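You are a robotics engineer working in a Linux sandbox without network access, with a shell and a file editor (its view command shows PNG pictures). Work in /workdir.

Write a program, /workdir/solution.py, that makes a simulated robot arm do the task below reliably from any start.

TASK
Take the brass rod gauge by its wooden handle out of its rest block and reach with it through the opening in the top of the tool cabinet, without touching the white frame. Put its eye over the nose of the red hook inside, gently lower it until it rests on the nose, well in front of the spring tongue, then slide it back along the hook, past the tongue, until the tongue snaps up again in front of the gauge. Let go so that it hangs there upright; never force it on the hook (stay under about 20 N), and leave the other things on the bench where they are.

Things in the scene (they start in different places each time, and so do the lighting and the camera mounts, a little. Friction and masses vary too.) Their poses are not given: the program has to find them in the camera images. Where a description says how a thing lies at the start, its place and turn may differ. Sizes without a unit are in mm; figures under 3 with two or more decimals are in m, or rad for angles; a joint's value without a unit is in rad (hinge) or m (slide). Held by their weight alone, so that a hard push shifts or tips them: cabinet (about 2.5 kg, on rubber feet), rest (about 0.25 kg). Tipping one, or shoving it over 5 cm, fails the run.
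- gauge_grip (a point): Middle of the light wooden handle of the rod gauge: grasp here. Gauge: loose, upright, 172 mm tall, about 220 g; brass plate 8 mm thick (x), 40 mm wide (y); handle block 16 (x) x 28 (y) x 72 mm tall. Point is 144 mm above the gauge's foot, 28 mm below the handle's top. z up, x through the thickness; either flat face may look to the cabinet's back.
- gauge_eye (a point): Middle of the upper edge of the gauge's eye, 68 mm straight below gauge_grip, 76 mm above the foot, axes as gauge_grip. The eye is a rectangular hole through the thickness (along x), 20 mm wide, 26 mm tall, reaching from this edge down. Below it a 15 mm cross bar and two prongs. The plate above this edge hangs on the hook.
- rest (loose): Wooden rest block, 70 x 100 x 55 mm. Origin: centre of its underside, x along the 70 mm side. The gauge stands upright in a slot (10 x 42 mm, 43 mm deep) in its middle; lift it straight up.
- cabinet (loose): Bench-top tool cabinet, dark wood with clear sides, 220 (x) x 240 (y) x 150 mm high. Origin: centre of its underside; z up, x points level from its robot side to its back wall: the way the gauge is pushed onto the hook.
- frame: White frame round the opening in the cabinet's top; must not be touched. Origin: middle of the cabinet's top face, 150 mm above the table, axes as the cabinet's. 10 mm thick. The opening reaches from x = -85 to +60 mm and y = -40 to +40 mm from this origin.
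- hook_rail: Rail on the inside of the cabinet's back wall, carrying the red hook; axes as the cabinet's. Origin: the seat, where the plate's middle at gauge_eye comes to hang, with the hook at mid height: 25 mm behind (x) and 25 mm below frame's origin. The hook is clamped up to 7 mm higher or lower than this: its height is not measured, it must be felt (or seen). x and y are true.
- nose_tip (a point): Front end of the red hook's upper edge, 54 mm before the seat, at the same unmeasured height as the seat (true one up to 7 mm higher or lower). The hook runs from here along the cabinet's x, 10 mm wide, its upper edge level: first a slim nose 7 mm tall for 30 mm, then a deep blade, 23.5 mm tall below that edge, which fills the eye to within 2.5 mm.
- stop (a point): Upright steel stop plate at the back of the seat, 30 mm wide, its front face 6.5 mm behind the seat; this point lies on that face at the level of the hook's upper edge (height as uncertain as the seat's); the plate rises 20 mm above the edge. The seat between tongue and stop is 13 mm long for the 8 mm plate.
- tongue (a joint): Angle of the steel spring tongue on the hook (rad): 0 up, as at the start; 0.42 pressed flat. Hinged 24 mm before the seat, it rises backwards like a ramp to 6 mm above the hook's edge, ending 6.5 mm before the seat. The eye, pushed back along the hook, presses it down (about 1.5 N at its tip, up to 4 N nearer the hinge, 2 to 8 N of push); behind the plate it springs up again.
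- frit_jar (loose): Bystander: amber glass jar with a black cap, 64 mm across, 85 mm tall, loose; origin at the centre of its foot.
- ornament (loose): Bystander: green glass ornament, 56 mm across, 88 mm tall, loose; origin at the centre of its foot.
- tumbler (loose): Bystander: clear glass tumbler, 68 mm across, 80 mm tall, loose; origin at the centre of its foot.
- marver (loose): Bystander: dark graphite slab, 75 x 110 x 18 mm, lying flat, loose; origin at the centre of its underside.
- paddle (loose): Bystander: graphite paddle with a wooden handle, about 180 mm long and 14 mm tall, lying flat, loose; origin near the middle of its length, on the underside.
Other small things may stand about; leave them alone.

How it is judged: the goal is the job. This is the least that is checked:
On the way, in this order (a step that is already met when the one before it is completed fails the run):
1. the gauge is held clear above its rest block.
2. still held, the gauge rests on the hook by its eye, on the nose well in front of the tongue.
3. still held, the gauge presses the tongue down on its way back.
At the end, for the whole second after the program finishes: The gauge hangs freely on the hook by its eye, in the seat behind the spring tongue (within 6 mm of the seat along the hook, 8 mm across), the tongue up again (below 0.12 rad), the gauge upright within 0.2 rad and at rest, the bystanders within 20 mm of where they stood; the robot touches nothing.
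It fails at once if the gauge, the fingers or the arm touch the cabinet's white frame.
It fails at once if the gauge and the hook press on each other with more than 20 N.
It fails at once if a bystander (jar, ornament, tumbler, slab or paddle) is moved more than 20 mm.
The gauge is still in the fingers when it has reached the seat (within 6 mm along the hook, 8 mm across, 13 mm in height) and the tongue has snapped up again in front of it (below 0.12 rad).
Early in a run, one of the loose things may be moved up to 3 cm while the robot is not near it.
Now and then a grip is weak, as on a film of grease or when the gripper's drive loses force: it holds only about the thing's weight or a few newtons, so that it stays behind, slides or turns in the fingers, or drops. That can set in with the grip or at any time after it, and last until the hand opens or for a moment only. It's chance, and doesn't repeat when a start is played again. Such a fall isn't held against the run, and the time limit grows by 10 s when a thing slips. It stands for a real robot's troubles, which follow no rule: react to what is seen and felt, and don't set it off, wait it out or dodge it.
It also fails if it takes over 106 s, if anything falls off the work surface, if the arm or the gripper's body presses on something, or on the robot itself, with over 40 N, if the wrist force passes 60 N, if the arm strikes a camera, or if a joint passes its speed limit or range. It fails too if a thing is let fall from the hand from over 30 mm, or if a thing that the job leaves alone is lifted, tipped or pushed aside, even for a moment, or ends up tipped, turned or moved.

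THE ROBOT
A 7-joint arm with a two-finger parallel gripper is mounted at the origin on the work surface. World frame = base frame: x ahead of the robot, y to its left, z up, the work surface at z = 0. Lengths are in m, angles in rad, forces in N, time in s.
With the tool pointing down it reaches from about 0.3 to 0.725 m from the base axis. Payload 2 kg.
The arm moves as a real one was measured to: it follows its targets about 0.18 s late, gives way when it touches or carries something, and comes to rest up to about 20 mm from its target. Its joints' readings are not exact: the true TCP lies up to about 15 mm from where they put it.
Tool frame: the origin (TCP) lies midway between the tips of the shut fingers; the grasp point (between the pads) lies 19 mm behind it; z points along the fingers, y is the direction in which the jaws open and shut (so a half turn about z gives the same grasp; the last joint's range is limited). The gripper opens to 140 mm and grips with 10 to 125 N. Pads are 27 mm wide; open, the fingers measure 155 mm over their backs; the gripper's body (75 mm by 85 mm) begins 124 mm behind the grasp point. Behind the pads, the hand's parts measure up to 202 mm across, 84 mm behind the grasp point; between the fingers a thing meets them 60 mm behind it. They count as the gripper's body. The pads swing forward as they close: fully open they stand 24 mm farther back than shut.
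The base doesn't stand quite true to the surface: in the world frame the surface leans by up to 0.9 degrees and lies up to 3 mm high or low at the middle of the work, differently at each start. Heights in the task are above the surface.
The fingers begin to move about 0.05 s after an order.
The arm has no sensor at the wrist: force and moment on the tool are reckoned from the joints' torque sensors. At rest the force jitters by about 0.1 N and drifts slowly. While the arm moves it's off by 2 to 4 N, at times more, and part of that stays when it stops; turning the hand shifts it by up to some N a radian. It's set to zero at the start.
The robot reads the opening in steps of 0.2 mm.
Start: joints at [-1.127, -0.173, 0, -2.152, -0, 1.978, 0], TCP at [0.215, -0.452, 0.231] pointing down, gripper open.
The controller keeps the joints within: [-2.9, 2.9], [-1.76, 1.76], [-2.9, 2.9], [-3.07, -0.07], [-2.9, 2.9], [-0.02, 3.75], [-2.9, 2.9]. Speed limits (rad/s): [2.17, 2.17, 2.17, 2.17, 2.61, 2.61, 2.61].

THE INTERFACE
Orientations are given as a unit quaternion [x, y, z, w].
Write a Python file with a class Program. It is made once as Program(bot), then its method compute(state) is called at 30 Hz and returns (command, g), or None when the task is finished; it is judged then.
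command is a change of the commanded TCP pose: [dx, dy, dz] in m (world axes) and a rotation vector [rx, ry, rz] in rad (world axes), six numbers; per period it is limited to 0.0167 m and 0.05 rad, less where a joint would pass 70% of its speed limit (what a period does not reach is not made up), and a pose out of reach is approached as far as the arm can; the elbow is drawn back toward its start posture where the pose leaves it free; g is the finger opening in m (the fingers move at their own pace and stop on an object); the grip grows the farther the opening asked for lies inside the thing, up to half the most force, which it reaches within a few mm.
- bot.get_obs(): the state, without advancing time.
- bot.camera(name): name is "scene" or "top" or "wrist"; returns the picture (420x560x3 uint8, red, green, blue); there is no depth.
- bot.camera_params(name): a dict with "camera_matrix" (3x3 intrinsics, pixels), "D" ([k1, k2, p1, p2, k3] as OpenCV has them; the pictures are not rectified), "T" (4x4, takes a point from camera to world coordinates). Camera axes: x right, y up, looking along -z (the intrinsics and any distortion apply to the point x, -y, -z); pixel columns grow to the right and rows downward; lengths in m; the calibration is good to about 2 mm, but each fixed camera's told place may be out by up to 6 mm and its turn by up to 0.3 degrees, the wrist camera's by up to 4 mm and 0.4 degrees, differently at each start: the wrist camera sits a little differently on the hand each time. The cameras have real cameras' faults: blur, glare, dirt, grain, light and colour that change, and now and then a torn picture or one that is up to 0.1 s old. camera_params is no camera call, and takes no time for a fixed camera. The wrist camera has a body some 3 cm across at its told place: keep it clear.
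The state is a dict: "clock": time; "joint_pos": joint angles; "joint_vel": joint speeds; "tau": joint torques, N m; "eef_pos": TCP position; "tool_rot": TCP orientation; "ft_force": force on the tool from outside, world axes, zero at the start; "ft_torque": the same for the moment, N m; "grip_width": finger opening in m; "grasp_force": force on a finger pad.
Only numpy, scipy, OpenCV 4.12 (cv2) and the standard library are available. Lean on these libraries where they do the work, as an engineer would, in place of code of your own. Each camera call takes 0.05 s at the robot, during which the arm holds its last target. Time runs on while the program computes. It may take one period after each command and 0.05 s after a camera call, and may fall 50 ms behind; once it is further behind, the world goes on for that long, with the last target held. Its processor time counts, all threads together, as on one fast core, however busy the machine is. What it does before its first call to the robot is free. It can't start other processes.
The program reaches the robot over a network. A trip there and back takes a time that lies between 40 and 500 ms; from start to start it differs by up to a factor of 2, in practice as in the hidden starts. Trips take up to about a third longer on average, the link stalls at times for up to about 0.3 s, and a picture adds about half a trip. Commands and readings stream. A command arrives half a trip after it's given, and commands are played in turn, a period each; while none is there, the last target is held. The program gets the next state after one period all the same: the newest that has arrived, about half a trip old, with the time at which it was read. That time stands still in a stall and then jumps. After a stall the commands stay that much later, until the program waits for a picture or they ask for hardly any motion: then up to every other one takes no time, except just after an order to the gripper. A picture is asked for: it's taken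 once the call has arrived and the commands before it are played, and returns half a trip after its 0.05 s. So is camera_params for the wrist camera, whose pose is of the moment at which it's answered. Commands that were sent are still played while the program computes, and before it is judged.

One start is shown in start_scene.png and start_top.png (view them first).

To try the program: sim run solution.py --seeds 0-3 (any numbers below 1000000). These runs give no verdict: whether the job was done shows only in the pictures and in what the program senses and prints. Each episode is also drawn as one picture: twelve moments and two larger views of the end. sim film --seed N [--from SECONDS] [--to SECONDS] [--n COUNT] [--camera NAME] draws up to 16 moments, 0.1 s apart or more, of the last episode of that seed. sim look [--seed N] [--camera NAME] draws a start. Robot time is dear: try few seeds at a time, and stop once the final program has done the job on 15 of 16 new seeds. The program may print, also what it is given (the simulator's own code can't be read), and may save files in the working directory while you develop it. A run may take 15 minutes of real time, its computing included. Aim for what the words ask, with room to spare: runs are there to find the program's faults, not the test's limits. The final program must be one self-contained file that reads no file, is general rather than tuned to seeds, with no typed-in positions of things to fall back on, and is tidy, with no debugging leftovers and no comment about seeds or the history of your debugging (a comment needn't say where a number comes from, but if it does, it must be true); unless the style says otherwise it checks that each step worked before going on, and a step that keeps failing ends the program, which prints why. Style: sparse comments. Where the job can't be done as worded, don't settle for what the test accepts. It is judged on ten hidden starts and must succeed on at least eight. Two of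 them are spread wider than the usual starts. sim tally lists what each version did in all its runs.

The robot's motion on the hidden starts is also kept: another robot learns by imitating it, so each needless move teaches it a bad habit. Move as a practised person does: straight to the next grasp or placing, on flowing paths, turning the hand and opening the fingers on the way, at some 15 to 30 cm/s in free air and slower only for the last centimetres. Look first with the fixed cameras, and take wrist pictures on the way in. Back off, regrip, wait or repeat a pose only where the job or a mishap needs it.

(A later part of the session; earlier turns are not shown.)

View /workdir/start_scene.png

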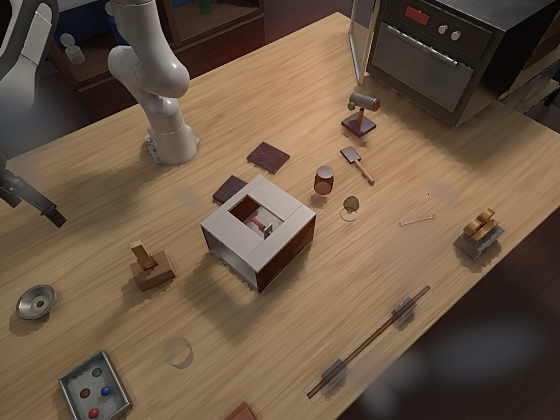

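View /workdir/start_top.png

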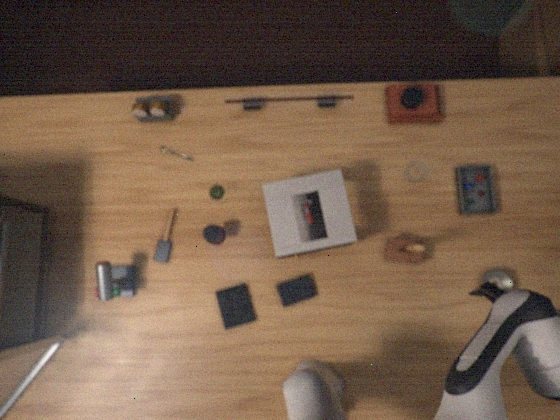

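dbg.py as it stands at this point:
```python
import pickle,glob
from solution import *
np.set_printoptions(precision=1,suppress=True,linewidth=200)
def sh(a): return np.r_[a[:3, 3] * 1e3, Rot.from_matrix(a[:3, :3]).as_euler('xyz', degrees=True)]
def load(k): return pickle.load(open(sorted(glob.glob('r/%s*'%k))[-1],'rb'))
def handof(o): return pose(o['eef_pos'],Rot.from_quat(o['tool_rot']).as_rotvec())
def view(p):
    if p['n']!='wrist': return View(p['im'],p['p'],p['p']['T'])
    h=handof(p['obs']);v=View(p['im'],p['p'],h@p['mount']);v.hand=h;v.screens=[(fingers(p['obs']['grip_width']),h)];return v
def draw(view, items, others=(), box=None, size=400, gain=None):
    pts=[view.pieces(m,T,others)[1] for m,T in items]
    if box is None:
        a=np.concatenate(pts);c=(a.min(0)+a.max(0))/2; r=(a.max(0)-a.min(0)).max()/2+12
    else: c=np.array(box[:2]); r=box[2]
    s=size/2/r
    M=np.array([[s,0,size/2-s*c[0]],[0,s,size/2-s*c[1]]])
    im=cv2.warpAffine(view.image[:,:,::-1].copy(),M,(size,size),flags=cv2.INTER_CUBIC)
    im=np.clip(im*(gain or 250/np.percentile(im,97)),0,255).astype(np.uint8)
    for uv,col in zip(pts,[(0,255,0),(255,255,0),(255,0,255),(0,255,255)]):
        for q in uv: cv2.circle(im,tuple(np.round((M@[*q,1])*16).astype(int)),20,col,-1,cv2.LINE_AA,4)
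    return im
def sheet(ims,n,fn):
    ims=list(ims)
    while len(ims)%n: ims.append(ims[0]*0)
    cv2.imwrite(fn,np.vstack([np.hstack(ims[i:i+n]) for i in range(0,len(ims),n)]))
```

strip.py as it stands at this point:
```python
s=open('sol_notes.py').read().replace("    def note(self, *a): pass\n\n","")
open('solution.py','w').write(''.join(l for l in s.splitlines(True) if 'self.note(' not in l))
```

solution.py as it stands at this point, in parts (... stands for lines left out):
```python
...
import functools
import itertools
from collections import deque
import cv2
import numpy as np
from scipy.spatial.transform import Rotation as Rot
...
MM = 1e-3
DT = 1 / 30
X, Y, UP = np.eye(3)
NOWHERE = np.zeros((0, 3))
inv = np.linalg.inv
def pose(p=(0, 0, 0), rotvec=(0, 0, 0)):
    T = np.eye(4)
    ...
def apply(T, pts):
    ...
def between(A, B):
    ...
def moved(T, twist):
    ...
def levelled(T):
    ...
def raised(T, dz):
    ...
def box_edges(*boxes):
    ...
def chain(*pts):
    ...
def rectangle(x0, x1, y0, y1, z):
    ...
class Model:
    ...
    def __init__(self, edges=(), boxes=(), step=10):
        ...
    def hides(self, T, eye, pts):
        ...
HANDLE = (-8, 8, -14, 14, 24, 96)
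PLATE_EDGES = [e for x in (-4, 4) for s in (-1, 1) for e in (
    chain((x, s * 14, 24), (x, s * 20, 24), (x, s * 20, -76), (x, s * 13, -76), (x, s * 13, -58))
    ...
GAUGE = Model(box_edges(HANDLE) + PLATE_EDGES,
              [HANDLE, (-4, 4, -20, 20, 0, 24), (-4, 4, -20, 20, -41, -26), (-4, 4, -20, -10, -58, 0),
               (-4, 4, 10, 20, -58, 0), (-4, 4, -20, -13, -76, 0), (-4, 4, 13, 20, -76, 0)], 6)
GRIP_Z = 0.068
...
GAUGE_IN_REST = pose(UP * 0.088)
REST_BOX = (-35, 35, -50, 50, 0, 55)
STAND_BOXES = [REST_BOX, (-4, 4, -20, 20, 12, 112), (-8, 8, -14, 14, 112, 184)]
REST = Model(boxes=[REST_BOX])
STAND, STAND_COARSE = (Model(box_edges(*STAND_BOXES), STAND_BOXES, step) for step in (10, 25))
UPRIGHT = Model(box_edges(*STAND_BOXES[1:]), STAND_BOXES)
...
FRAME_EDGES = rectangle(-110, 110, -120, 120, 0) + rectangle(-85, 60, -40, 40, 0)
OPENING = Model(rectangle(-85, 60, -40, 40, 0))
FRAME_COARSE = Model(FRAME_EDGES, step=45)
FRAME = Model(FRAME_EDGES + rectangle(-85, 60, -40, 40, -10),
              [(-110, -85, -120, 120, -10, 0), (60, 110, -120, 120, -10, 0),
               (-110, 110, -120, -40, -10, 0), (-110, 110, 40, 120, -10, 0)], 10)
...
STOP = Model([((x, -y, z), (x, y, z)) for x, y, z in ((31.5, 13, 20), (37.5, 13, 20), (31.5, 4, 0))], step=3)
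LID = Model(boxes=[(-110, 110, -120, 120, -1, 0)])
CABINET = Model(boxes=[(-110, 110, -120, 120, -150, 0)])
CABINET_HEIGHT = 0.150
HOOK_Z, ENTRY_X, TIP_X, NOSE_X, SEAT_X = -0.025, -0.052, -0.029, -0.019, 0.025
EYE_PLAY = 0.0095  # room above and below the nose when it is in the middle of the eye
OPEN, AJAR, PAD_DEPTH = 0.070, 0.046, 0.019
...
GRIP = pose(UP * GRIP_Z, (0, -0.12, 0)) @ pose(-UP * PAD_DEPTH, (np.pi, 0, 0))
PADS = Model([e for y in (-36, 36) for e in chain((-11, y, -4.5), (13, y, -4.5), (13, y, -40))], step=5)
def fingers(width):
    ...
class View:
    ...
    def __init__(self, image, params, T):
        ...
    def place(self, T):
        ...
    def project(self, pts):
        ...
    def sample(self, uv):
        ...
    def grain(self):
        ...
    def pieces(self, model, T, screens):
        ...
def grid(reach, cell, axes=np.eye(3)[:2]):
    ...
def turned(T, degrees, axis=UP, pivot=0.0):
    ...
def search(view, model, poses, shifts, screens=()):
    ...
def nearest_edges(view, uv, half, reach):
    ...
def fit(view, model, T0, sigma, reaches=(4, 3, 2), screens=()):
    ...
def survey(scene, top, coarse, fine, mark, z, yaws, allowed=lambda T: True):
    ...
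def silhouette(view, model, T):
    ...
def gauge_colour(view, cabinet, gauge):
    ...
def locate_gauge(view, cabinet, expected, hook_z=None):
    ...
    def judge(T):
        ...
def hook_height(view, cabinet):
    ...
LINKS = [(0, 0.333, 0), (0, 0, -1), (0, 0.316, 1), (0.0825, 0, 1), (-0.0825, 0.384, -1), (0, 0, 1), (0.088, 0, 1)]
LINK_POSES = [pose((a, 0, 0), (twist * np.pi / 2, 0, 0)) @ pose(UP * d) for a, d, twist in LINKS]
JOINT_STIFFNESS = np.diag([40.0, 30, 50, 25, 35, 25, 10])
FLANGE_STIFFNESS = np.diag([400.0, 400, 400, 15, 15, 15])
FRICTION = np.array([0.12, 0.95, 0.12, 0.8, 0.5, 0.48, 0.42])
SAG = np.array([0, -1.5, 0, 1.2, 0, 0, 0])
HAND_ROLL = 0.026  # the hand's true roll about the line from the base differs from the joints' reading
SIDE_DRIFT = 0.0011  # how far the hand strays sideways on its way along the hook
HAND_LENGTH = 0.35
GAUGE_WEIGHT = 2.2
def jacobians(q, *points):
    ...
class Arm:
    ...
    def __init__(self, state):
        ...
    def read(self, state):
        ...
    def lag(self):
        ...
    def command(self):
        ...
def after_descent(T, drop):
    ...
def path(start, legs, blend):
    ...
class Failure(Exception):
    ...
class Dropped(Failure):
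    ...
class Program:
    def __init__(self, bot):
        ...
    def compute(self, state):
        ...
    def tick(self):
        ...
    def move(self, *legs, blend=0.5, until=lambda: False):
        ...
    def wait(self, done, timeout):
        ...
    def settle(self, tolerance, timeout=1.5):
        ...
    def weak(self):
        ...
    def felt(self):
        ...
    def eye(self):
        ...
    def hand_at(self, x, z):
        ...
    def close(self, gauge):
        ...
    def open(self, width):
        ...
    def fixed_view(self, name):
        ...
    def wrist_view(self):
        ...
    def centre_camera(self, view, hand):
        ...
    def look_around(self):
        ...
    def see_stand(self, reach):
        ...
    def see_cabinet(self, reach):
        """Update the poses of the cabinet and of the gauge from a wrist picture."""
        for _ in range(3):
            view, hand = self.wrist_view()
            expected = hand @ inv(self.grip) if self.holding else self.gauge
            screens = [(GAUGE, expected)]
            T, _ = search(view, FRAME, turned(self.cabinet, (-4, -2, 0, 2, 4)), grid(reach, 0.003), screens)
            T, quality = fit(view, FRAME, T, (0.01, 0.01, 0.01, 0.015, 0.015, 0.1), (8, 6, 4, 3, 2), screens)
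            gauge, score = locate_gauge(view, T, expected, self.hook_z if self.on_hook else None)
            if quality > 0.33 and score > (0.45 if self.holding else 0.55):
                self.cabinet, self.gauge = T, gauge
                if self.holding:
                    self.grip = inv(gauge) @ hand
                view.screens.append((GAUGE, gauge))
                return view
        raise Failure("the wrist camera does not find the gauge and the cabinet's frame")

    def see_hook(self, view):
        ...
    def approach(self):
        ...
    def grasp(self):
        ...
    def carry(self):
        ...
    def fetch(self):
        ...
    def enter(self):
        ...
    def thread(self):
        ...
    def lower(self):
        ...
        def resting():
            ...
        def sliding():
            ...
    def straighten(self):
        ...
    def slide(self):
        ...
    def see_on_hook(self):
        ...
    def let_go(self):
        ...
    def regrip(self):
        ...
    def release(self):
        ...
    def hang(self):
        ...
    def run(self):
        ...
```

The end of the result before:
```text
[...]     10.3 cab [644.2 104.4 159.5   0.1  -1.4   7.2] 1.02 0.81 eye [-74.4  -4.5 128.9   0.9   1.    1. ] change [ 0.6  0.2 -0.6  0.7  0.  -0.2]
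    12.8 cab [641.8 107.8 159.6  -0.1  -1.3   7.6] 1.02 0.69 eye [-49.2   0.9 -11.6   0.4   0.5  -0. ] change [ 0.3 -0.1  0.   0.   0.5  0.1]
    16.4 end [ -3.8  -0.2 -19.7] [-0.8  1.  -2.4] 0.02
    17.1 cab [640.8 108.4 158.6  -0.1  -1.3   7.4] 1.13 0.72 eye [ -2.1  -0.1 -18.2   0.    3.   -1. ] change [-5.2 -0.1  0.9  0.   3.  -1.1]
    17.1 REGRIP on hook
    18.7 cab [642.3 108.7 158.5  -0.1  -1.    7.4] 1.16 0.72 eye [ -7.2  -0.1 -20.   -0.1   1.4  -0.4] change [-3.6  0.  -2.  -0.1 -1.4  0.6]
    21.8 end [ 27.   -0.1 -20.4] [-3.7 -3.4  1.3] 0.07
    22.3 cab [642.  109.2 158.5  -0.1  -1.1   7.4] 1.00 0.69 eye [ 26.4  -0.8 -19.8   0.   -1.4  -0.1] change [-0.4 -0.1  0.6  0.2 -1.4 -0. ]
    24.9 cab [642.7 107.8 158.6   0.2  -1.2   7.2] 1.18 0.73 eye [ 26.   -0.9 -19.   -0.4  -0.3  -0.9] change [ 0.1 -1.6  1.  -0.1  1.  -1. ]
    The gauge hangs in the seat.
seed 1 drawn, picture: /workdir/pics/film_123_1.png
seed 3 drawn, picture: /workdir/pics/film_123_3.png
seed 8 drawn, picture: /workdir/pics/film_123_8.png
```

```bash
cd /workdir && ls -t r | head -4; cat > c1.py <<'E'
from dbg import *
import os
f=sorted(glob.glob('r/10051*'),key=os.path.getmtime)[-1]
log,pics,notes=pickle.load(open(f,'rb'))
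cs=[n for n in notes if n[2][0]=='cab']
n=cs[7];p=pics[n[1]-1];v=view(p);print(sh(n[2][1]))
G=v.hand@inv(p['grip']);scr=[(GAUGE,G)]
T,s=search(v,FRAME,turned(p['cabinet'],(-4,-2,0,2,4)),grid(0.009,0.003),scr);print(sh(p['cabinet']),sh(T),s)
for S in (T,p['cabinet']):
  for r in ((8,6,4,3,2),(4,3,2)):
    F,q=fit(v,FRAME,S,(0.01, 0.01, 0.01, 0.015, 0.015, 0.1),r,scr);print(r,sh(F),q)
sheet([draw(v,[],box=(280,210,280),size=840),draw(v,[(FRAME,n[2][1])],scr,box=(280,210,280),size=840)],2,'pics/z.png')
E
python c1.py
```

View /workdir/pics/z.png

```text
10051_3122_23457.pkl
9937_3052_23452.pkl
10286_2912_23448.pkl
10284_2958_23417.pkl
[726.6 -49.6 158.7  -0.5  -0.2  12.4]
[717.4 -52.  159.5  -0.6  -0.9  12.4] [726.4 -49.  159.5  -0.6  -0.9  12.4] 0.6271262168884277
(8, 6, 4, 3, 2) [726.6 -49.5 158.7  -0.5  -0.2  12.4] 0.6638246643984529
(4, 3, 2) [726.6 -49.5 158.7  -0.5  -0.2  12.4] 0.6634243266457502
(8, 6, 4, 3, 2) [719.3 -51.1 158.7  -0.6  -0.2  12.4] 0.7701065263171265
(4, 3, 2) [719.3 -51.1 158.7  -0.5  -0.2  12.4] 0.7649959386726264
```

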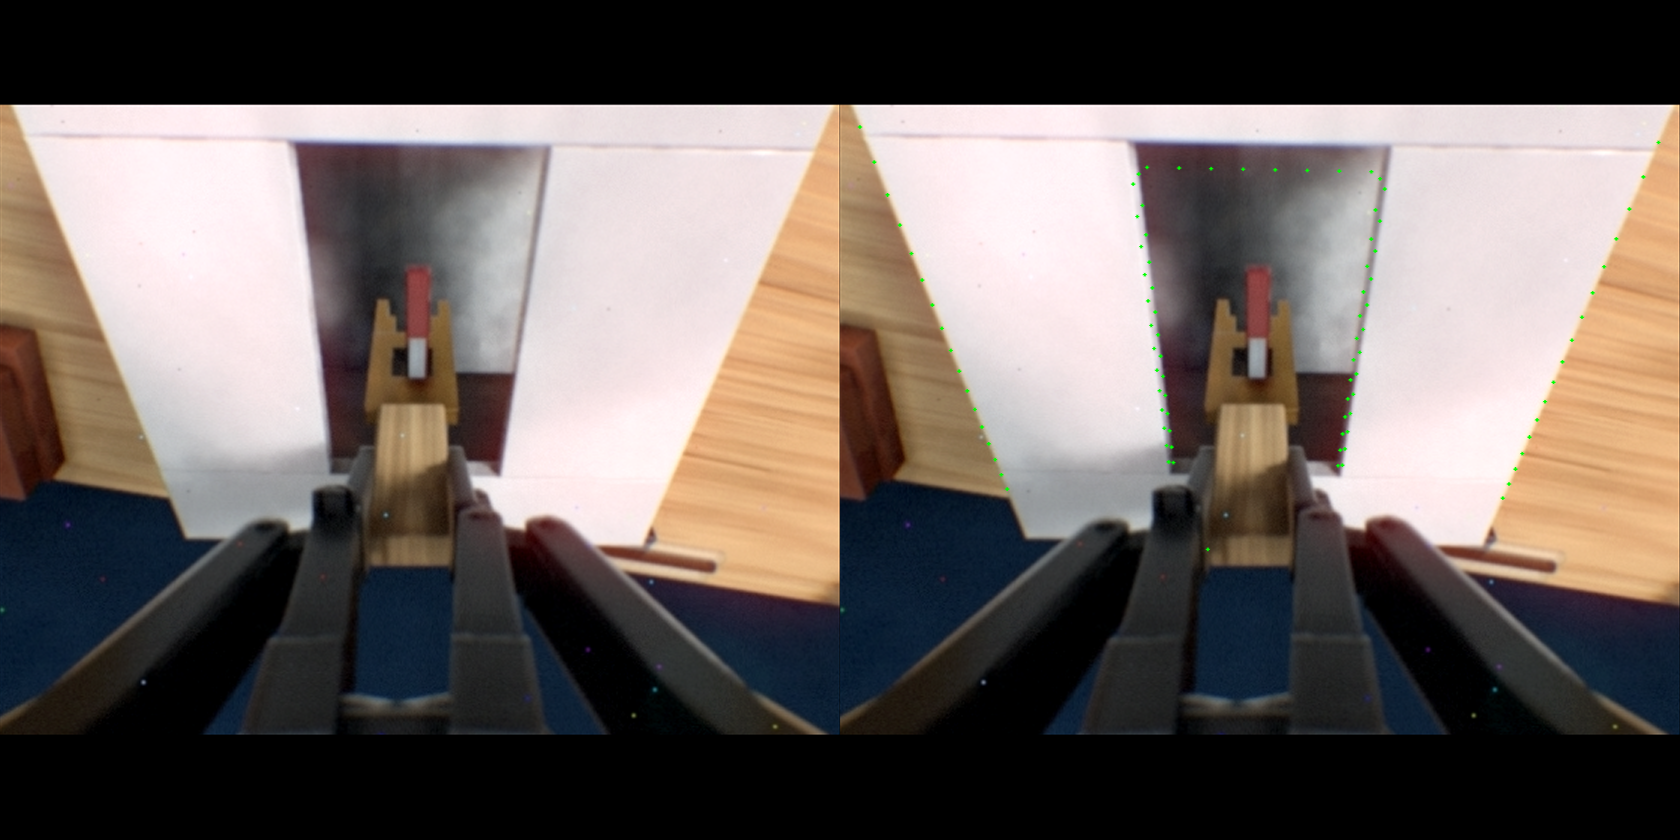

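```bash
cd /workdir && cat > c2.py <<'E'
from dbg import *
import os,time
n0=0;tt=0
for f in sorted(glob.glob('r/*.pkl'),key=os.path.getmtime)[-50:]:
    log,pics,notes=pickle.load(open(f,'rb'))
    for i,n in enumerate([n for n in notes if n[2][0]=='cab']):
        p=pics[n[1]-1];v=view(p);T0=n[2][1];scr=[(GAUGE,T0@n[2][5])]
        v.grain
        t=time.time()
        T,_=search(v,FRAME,[T0],np.outer(np.arange(-15,16)*MM,T0[:3,0]),scr)
        T,q=fit(v,FRAME,T,(0.01, 0.01, 0.01, 0.015, 0.015, 0.1),(3,2),scr)
        tt+=time.time()-t
        d=sh(inv(T0)@T);n0+=1
        if abs(d[:3]).max()>1.0: print(f,i,d,'%.2f %.2f'%(n[2][3],q))
print(n0,tt/n0)
E
python c2.py
```

```text
r/10035_2924_22497.pkl 0 [ 1.6 -0.1 -0.3 -0.3 -0.1 -0.1] 0.80 0.80
r/10051_3122_21895.pkl 3 [ 0.1 -0.2 -1.2  0.1  0.  -0. ] 0.84 0.74
r/10051_3122_22566.pkl 2 [-1.5 -0.3 -0.   0.  -0.  -0.1] 0.76 0.76
r/10051_3122_22796.pkl 3 [ 1.2  0.2 -0.2  0.   0.2  0. ] 0.70 0.64
r/10051_3122_22796.pkl 4 [ 1.4  0.  -0.4  0.   0.3  0. ] 0.70 0.67
r/10068_2959_21925.pkl 0 [-0.   1.2  0.9  0.1 -0.7  0.2] 0.82 0.81
r/10068_2959_22569.pkl 0 [ 1.1  0.2 -0.3 -0.1 -0.1  0. ] 0.82 0.82
r/10068_2959_22789.pkl 0 [ 1.1  0.1 -0.3 -0.2 -0.1 -0. ] 0.82 0.82
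r/10152_2732_22711.pkl 0 [-1.4 -0.6  0.  -0.3  0.  -0. ] 0.75 0.75
r/10286_2912_22592.pkl 0 [ 1.3  0.4 -0.3  0.1 -0.1  0. ] 0.81 0.80
r/10286_2912_22790.pkl 0 [ 1.3  0.4 -0.4  0.1 -0.1  0. ] 0.81 0.81
r/9775_3207_21947.pkl 0 [-0.7 -0.4  1.7  0.5 -1.1  0. ] 0.83 0.78
r/9775_3207_21947.pkl 1 [ 0.2 -0.7  1.1  0.8 -0.8  0.1] 0.66 0.70
r/9775_3207_21947.pkl 2 [-0.1 -1.3  0.3  1.2 -0.2  0.1] 0.70 0.69
r/9905_3001_21893.pkl 0 [-0.1  0.   1.7 -0.2 -1.5  0. ] 0.69 0.67
r/9905_3001_21893.pkl 1 [ 0.   0.4  1.2 -0.3 -0.9 -0.1] 0.68 0.59
r/9905_3001_21893.pkl 3 [-0.4  0.4 -1.  -0.5 -0.2  0. ] 0.58 0.57
r/9937_3052_21926.pkl 0 [-0.6  0.   1.6 -0.3 -1.3  0. ] 0.80 0.79
r/9937_3052_21926.pkl 3 [ 0.  -0.1 -1.1  0.2 -0.2  0. ] 0.78 0.69
r/10286_2912_23448.pkl 0 [ 1.2  0.4 -0.4  0.1 -0.1  0. ] 0.81 0.81
r/10286_2912_23448.pkl 2 [-1.4 -0.   0.1 -0.  -0.   0. ] 0.72 0.73
r/10051_3122_23457.pkl 4 [ 1.3 -0.2 -0.3  0.   0.3  0. ] 0.72 0.69
r/10051_3122_23457.pkl 5 [ 1.3  0.1 -0.2 -0.   0.1  0.1] 0.71 0.78
r/10051_3122_23457.pkl 6 [ 2.1  0.  -0.5  0.   0.5  0. ] 0.71 0.77
r/10051_3122_23457.pkl 7 [-7.5  0.   0.  -0.   0.   0. ] 0.68 0.77
221 0.002776182614839994
```

```bash
cd /workdir && python - <<'E'
s=open('sol_notes.py').read()
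a="""            T, quality = fit(view, FRAME, T, (0.01, 0.01, 0.01, 0.015, 0.015, 0.1), (8, 6, 4, 3, 2), screens)
"""
assert s.count(a)==1
s=s.replace(a,"""            T, _ = search(view, FRAME, [T], np.outer(np.arange(-18, 19) * MM, T[:3, 0]), screens)
"""+a)
open('sol_notes.py','w').write(s)
E
python strip.py; cat > c2.py <<'E'
from dbg import *
import os,time
n0=0
for f in sorted(glob.glob('r/*.pkl'),key=os.path.getmtime)[-50:]:
    log,pics,notes=pickle.load(open(f,'rb'))
    for i,n in enumerate([n for n in notes if n[2][0]=='cab']):
        p=pics[n[1]-1];v=view(p);T0=n[2][1];scr=[(GAUGE,T0@n[2][5])]
        S,_=search(v,FRAME,turned(p['cabinet'],(-4,-2,0,2,4)),grid((0.081,0.015,0.009)[min(i,2)],0.003),scr)
        F=lambda T:fit(v,FRAME,T,(0.01, 0.01, 0.01, 0.015, 0.015, 0.1),(8,6,4,3,2),scr)
        A,qa=F(S)
        B,qb=F(search(v,FRAME,[S],np.outer(np.arange(-18,19)*MM,S[:3,0]),scr)[0])
        d=sh(inv(A)@B);n0+=1
        if abs(d[:3]).max()>0.7: print(f,i,d,'%.2f %.2f'%(qa,qb))
print(n0)
E
python c2.py
```

```text
r/10051_3122_23457.pkl 5 [ 1.9  0.  -0.2  0.   0.2  0. ] 0.71 0.78
r/10051_3122_23457.pkl 6 [ 2.1  0.  -0.5  0.   0.5  0. ] 0.71 0.78
r/10051_3122_23457.pkl 7 [-7.5  0.  -0.  -0.   0.   0. ] 0.66 0.77
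221
```

```bash
cd /workdir && grep -c "note" solution.py; awk 'length>120' solution.py | wc -l; md5sum solution.py; sim run solution.py --seeds 600-607
```

```text
0
0
3421d4a005db3b7608ec49c0af31236f  solution.py
seed 600: ran (22.22 s, 0.95 s of it while the program computed)
  peaks (forces smoothed over 0.04 s; joint_speed as a share of its limit): {'wrist_N': 3.29, 'joint_speed': 0.25}
  printed:
    The gauge hangs in the seat.
seed 601: ran (21.76 s, 0.94 s of it while the program computed)
  peaks (forces smoothed over 0.04 s; joint_speed as a share of its limit): {'wrist_N': 3.15, 'joint_speed': 0.27}
  printed:
    The gauge hangs in the seat.
seed 602: ran (24.12 s, 1.02 s of it while the program computed)
  peaks (forces smoothed over 0.04 s; joint_speed as a share of its limit): {'wrist_N': 5.22, 'joint_speed': 0.26}
  printed:
    The gauge hangs in the seat.
seed 603: ran (22.18 s, 0.94 s of it while the program computed)
  peaks (forces smoothed over 0.04 s; joint_speed as a share of its limit): {'wrist_N': 5.28, 'joint_speed': 0.24}
  printed:
    The gauge hangs in the seat.
seed 604: ran (21.85 s, 0.96 s of it while the program computed)
  peaks (forces smoothed over 0.04 s; joint_speed as a share of its limit): {'wrist_N': 3.18, 'joint_speed': 0.4}
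  printed:
    The gauge hangs in the seat.
seed 605: ran (21.28 s, 0.97 s of it while the program computed)
  peaks (forces smoothed over 0.04 s; joint_speed as a share of its limit): {'wrist_N': 3.46, 'joint_speed': 0.22}
  printed:
    The gauge hangs in the seat.
seed 606: ran (23.92 s, 1.0 s of it while the program computed)
  peaks (forces smoothed over 0.04 s; joint_speed as a share of its limit): {'wrist_N': 4.04, 'joint_speed': 0.27}
  printed:
    The gauge hangs in the seat.
seed 607: ran (20.62 s, 0.94 s of it while the program computed)
  peaks (forces smoothed over 0.04 s; joint_speed as a share of its limit): {'wrist_N': 3.66, 'joint_speed': 0.21}
  printed:
    The gauge hangs in the seat.
seed 600 drawn, picture: /workdir/pics/film_131_600.png
seed 601 drawn, picture: /workdir/pics/film_131_601.png
seed 602 drawn, picture: /workdir/pics/film_131_602.png
seed 603 drawn, picture: /workdir/pics/film_131_603.png
seed 604 drawn, picture: /workdir/pics/film_131_604.png
seed 605 drawn, picture: /workdir/pics/film_131_605.png
seed 606 drawn, picture: /workdir/pics/film_131_606.png
seed 607 drawn, picture: /workdir/pics/film_131_607.png
8 run
```

```bash
cd /workdir && sim run solution.py --seeds 608-615
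```

View /workdir/pics/film_131_602.png

```text
seed 608: ran (23.72 s, 0.94 s of it while the program computed)
  peaks (forces smoothed over 0.04 s; joint_speed as a share of its limit): {'wrist_N': 3.86, 'joint_speed': 0.28}
  printed:
    The gauge hangs in the seat.
seed 609: ran (24.77 s, 0.94 s of it while the program computed)
  peaks (forces smoothed over 0.04 s; joint_speed as a share of its limit): {'wrist_N': 3.05, 'joint_speed': 0.33}
  printed:
    The gauge hangs in the seat.
seed 610: ran (21.75 s, 0.95 s of it while the program computed)
  peaks (forces smoothed over 0.04 s; joint_speed as a share of its limit): {'wrist_N': 3.53, 'joint_speed': 0.29}
  printed:
    The gauge hangs in the seat.
seed 611: ran (23.97 s, 0.92 s of it while the program computed)
  peaks (forces smoothed over 0.04 s; joint_speed as a share of its limit): {'wrist_N': 3.92, 'joint_speed': 0.27}
  printed:
    The gauge hangs in the seat.
seed 612: ran (24.25 s, 0.94 s of it while the program computed)
  peaks (forces smoothed over 0.04 s; joint_speed as a share of its limit): {'wrist_N': 3.1, 'joint_speed': 0.27}
  printed:
    The gauge hangs in the seat.
seed 613: ran (22.57 s, 0.94 s of it while the program computed)
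  peaks (forces smoothed over 0.04 s; joint_speed as a share of its limit): {'wrist_N': 3.98, 'joint_speed': 0.27}
  printed:
    The gauge hangs in the seat.
seed 614: ran (21.88 s, 0.96 s of it while the program computed)
  peaks (forces smoothed over 0.04 s; joint_speed as a share of its limit): {'wrist_N': 4.17, 'joint_speed': 0.2}
  printed:
    The gauge hangs in the seat.
seed 615: ran (21.41 s, 0.96 s of it while the program computed)
  peaks (forces smoothed over 0.04 s; joint_speed as a share of its limit): {'wrist_N': 3.63, 'joint_speed': 0.21}
  printed:
    The gauge hangs in the seat.
seed 608 drawn, picture: /workdir/pics/film_139_608.png
seed 609 drawn, picture: /workdir/pics/film_139_609.png
seed 610 drawn, picture: /workdir/pics/film_139_610.png
seed 611 drawn, picture: /workdir/pics/film_139_611.png
seed 612 drawn, picture: /workdir/pics/film_139_612.png
seed 613 drawn, picture: /workdir/pics/film_139_613.png
seed 614 drawn, picture: /workdir/pics/film_139_614.png
seed 615 drawn, picture: /workdir/pics/film_139_615.png
8 run
```

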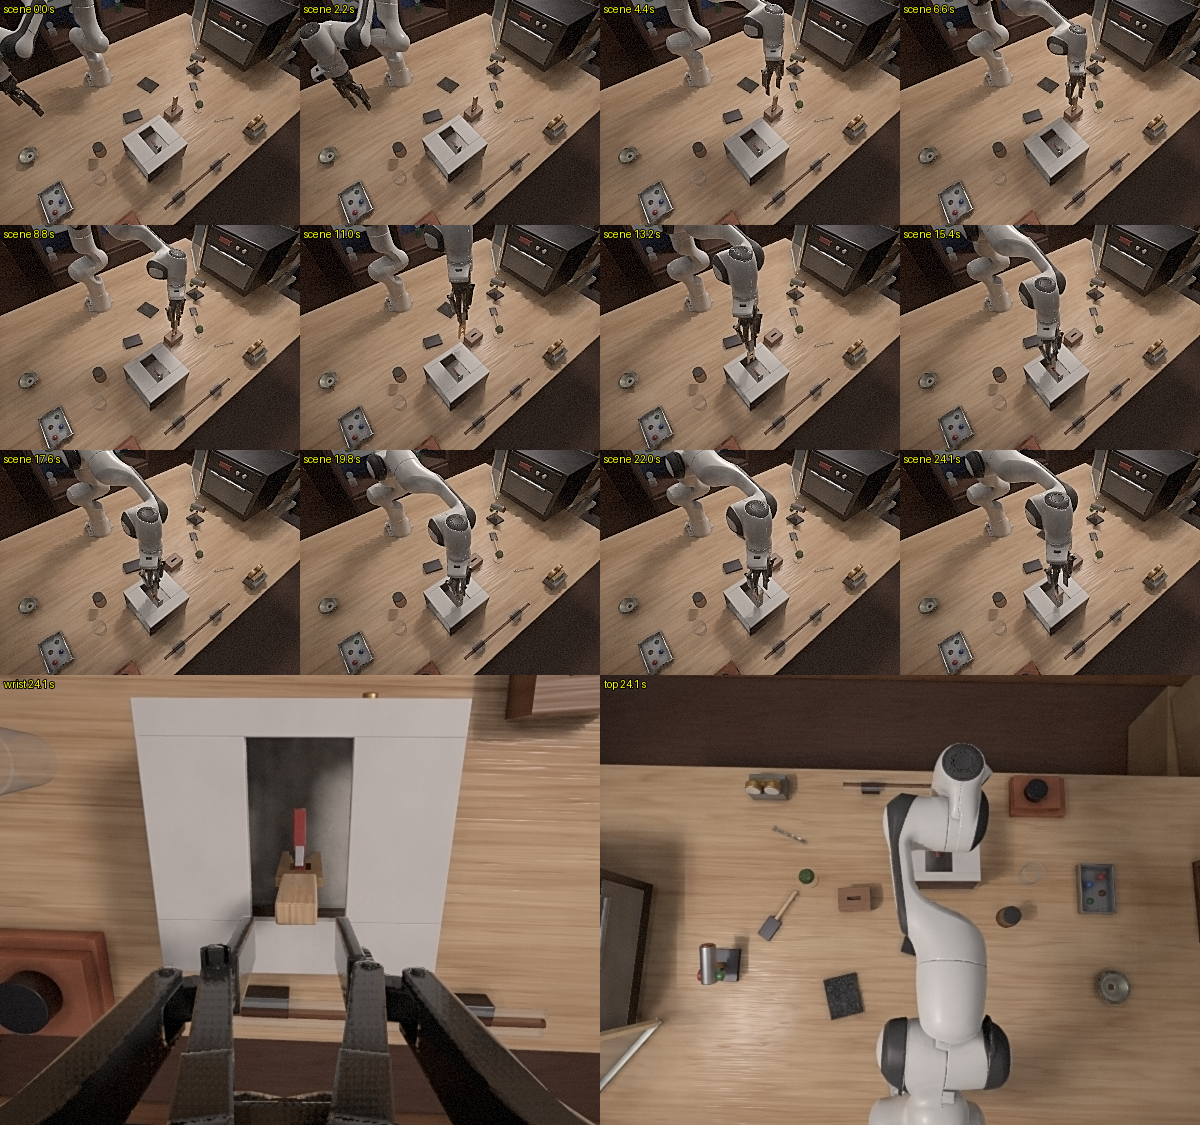

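```bash
cd /workdir && python - <<'E'
import cv2,glob,numpy as np
ims=[];sc=[]
for s in range(600,616):
    im=cv2.imread(glob.glob('pics/film_13*_%d.png'%s)[0])
    c=cv2.resize(im[675+110:675+290,210:390],(400,400),interpolation=cv2.INTER_CUBIC)
    cv2.putText(c,str(s),(5,25),0,0.8,(0,0,255),2);ims.append(c)
    sc.append(np.hstack([im[0:225,0:300],im[450:675,900:1200]]))
cv2.imwrite('pics/ends.png',np.vstack([np.hstack(ims[i:i+4]) for i in range(0,16,4)]))
sc+= [sc[0]*0]*2
cv2.imwrite('pics/ends2.png',np.vstack([np.hstack(sc[i:i+3]) for i in range(0,18,3)]))
E
sim tally | tail -30
```

View /workdir/pics/ends.png

View /workdir/pics/ends2.png

```text
versions 1-5: 34 runs
version 6, dev.py: 6 runs, on seeds 5-6,10-13; peak wrist force 7 N, highest fall 0 mm, largest shift of a thing to be left alone 0 mm
version 7, inj.py: 7 runs, on seeds 0-4,7-8; peak wrist force 6 N, highest fall 104 mm, largest shift of a thing to be left alone 0 mm
version 8, inj.py: 5 runs, on seeds 1-4,7; peak wrist force 4 N, highest fall 42 mm, largest shift of a thing to be left alone 0 mm
version 9, inj.py: 4 runs, on seeds 1-3,8; peak wrist force 4 N, highest fall 0 mm, largest shift of a thing to be left alone 0 mm
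version 10, dev.py: 8 runs, on seeds 20-27; peak wrist force 4 N, highest fall 0 mm, largest shift of a thing to be left alone 0 mm
version 11, probe.py: 40 runs, on seeds 100-139; peak wrist force 0 N, highest fall 0 mm, largest shift of a thing to be left alone 0 mm
version 12, solution.py: 8 runs, on seeds 500-507; peak wrist force 7 N, highest fall 0 mm, largest shift of a thing to be left alone 0 mm
version 13, dev.py: 2 runs, on seeds 503,507; peak wrist force 5 N, highest fall 0 mm, largest shift of a thing to be left alone 0 mm
version 14, dev.py: 2 runs, on seeds 503,507; peak wrist force 4 N, highest fall 0 mm, largest shift of a thing to be left alone 0 mm
version 15, dev.py: 4 runs, on seeds 503,507-509; peak wrist force 6 N, highest fall 0 mm, largest shift of a thing to be left alone 0 mm
version 16, inj.py: 3 runs, on seeds 1,3,8; peak wrist force 6 N, highest fall 0 mm, largest shift of a thing to be left alone 0 mm
version 17, solution.py as it stands: 16 runs, on seeds 600-615; peak wrist force 5 N, highest fall 0 mm, largest shift of a thing to be left alone 0 mm
```

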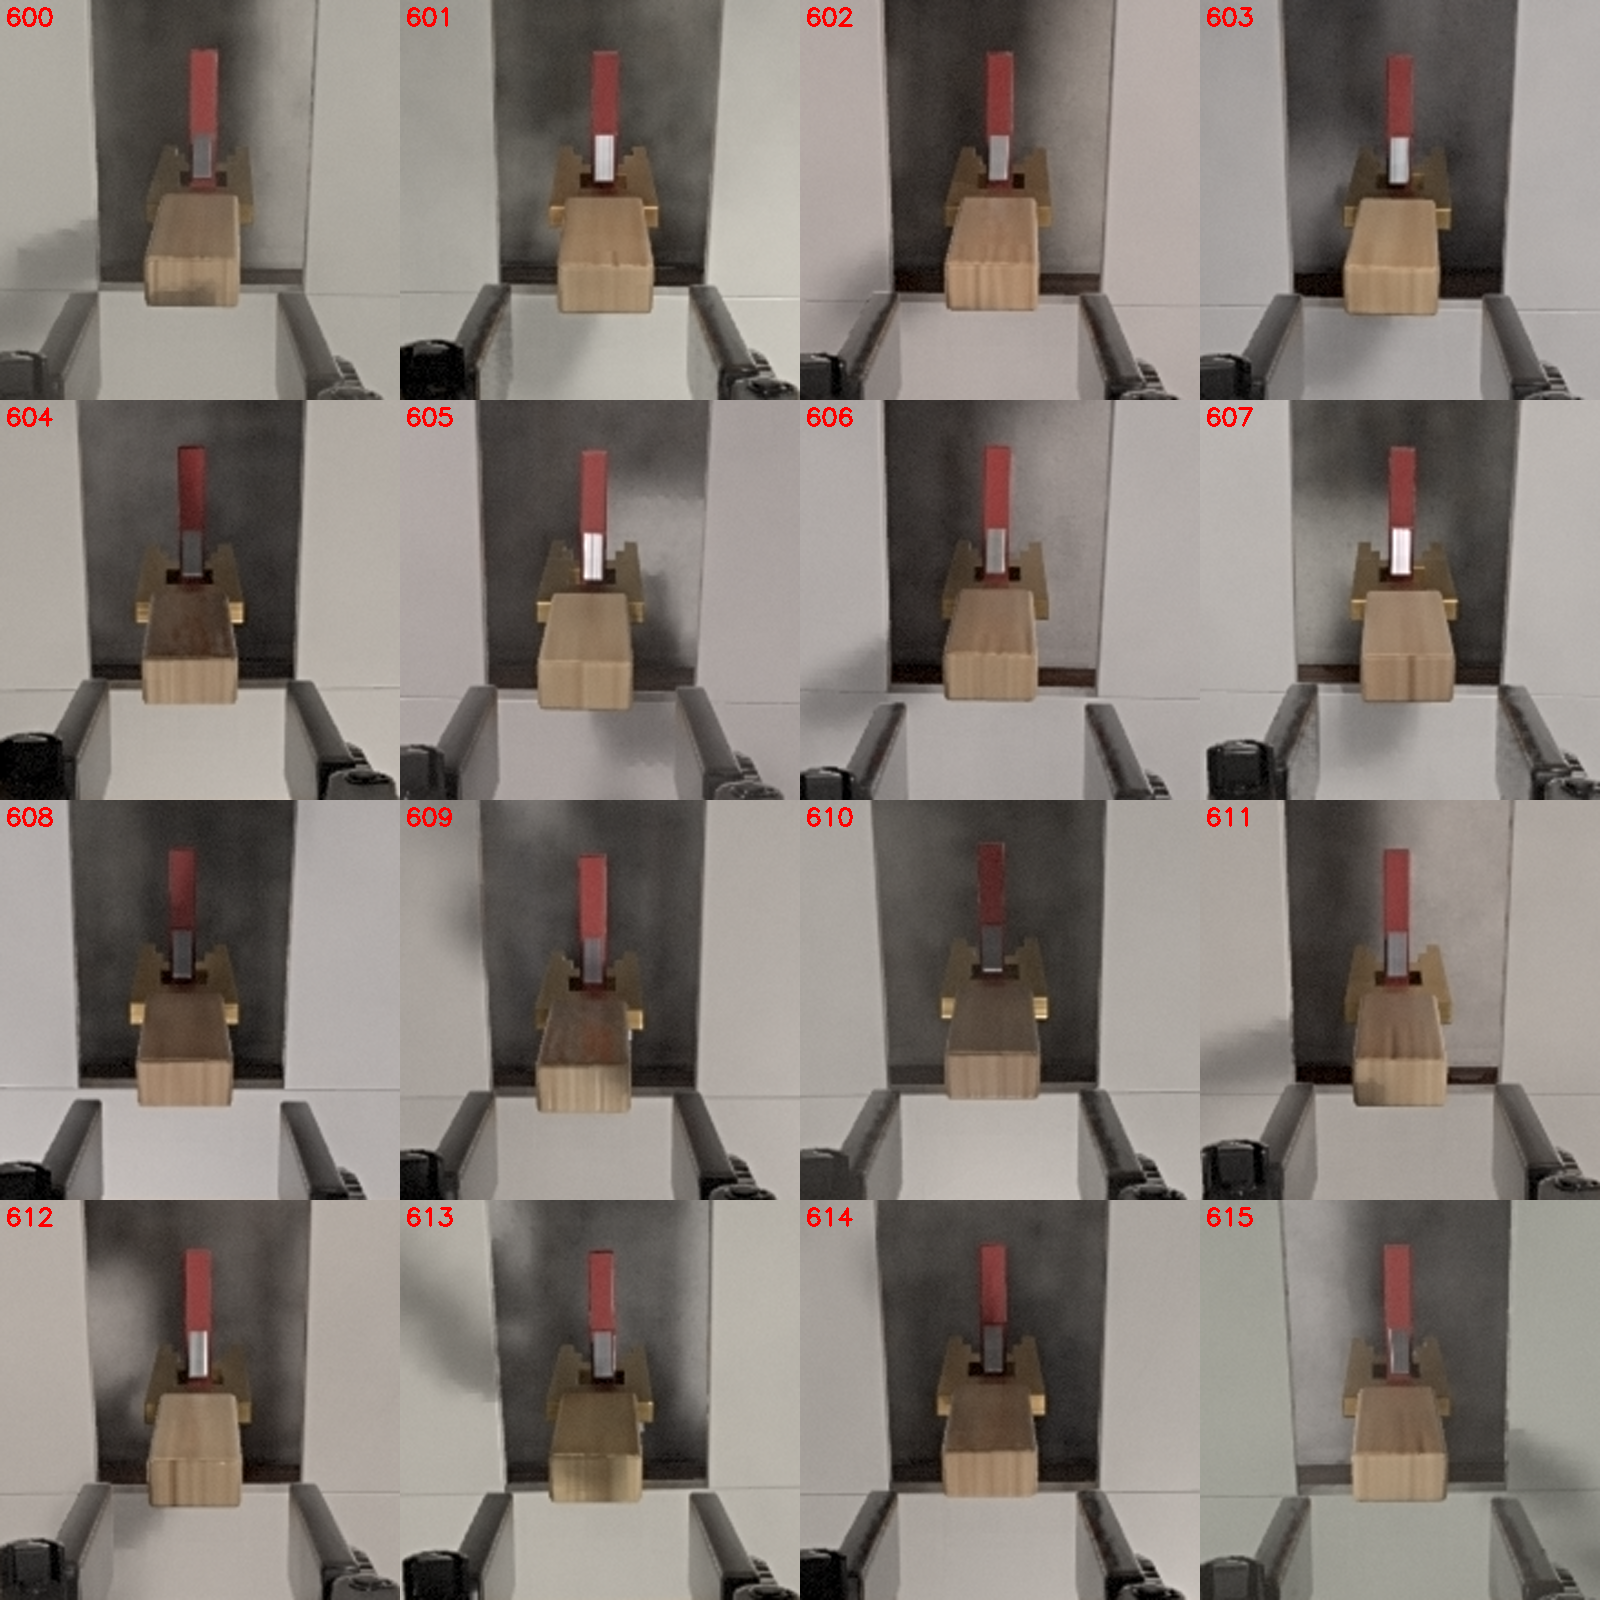

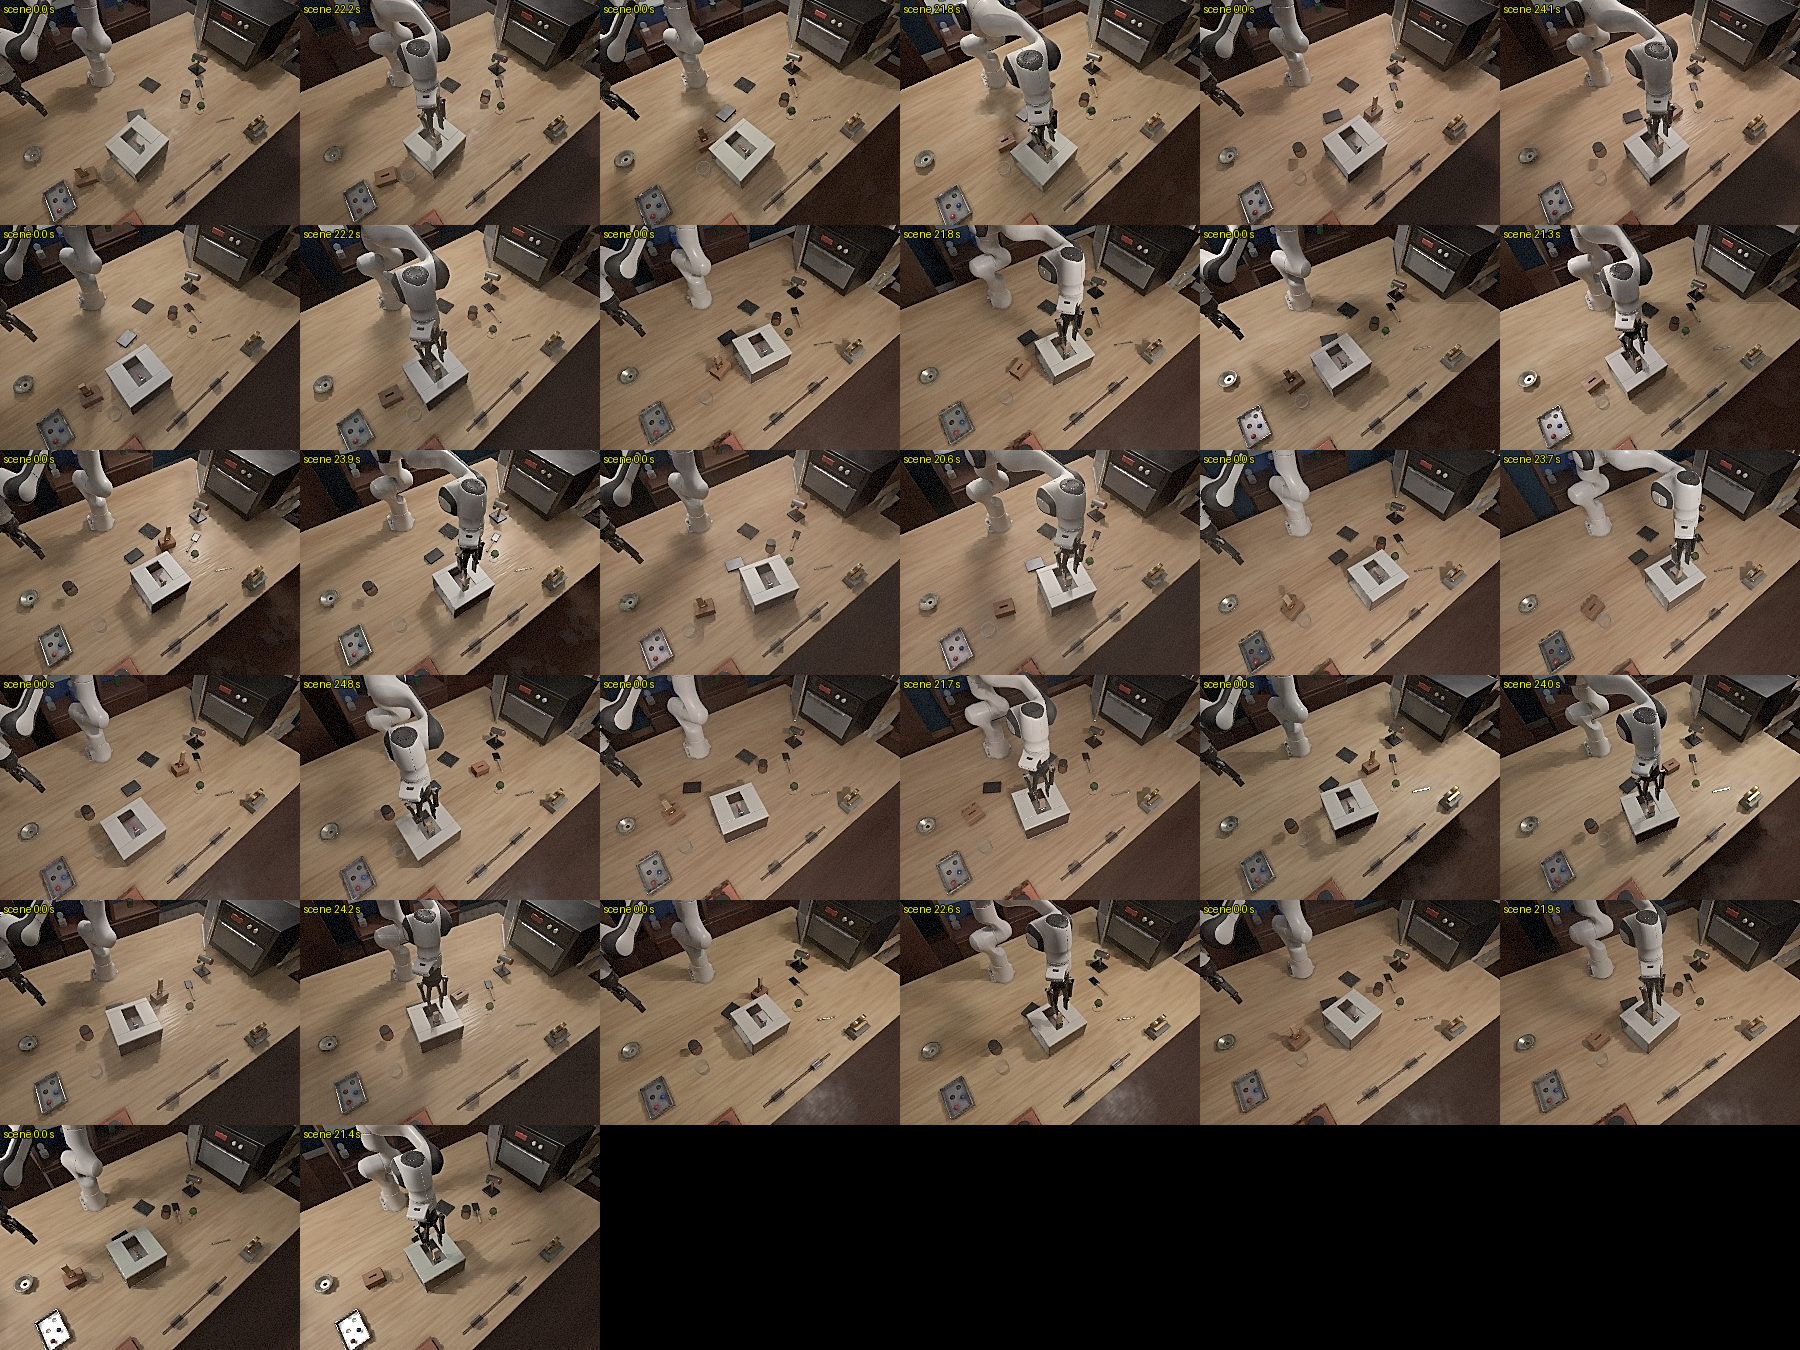

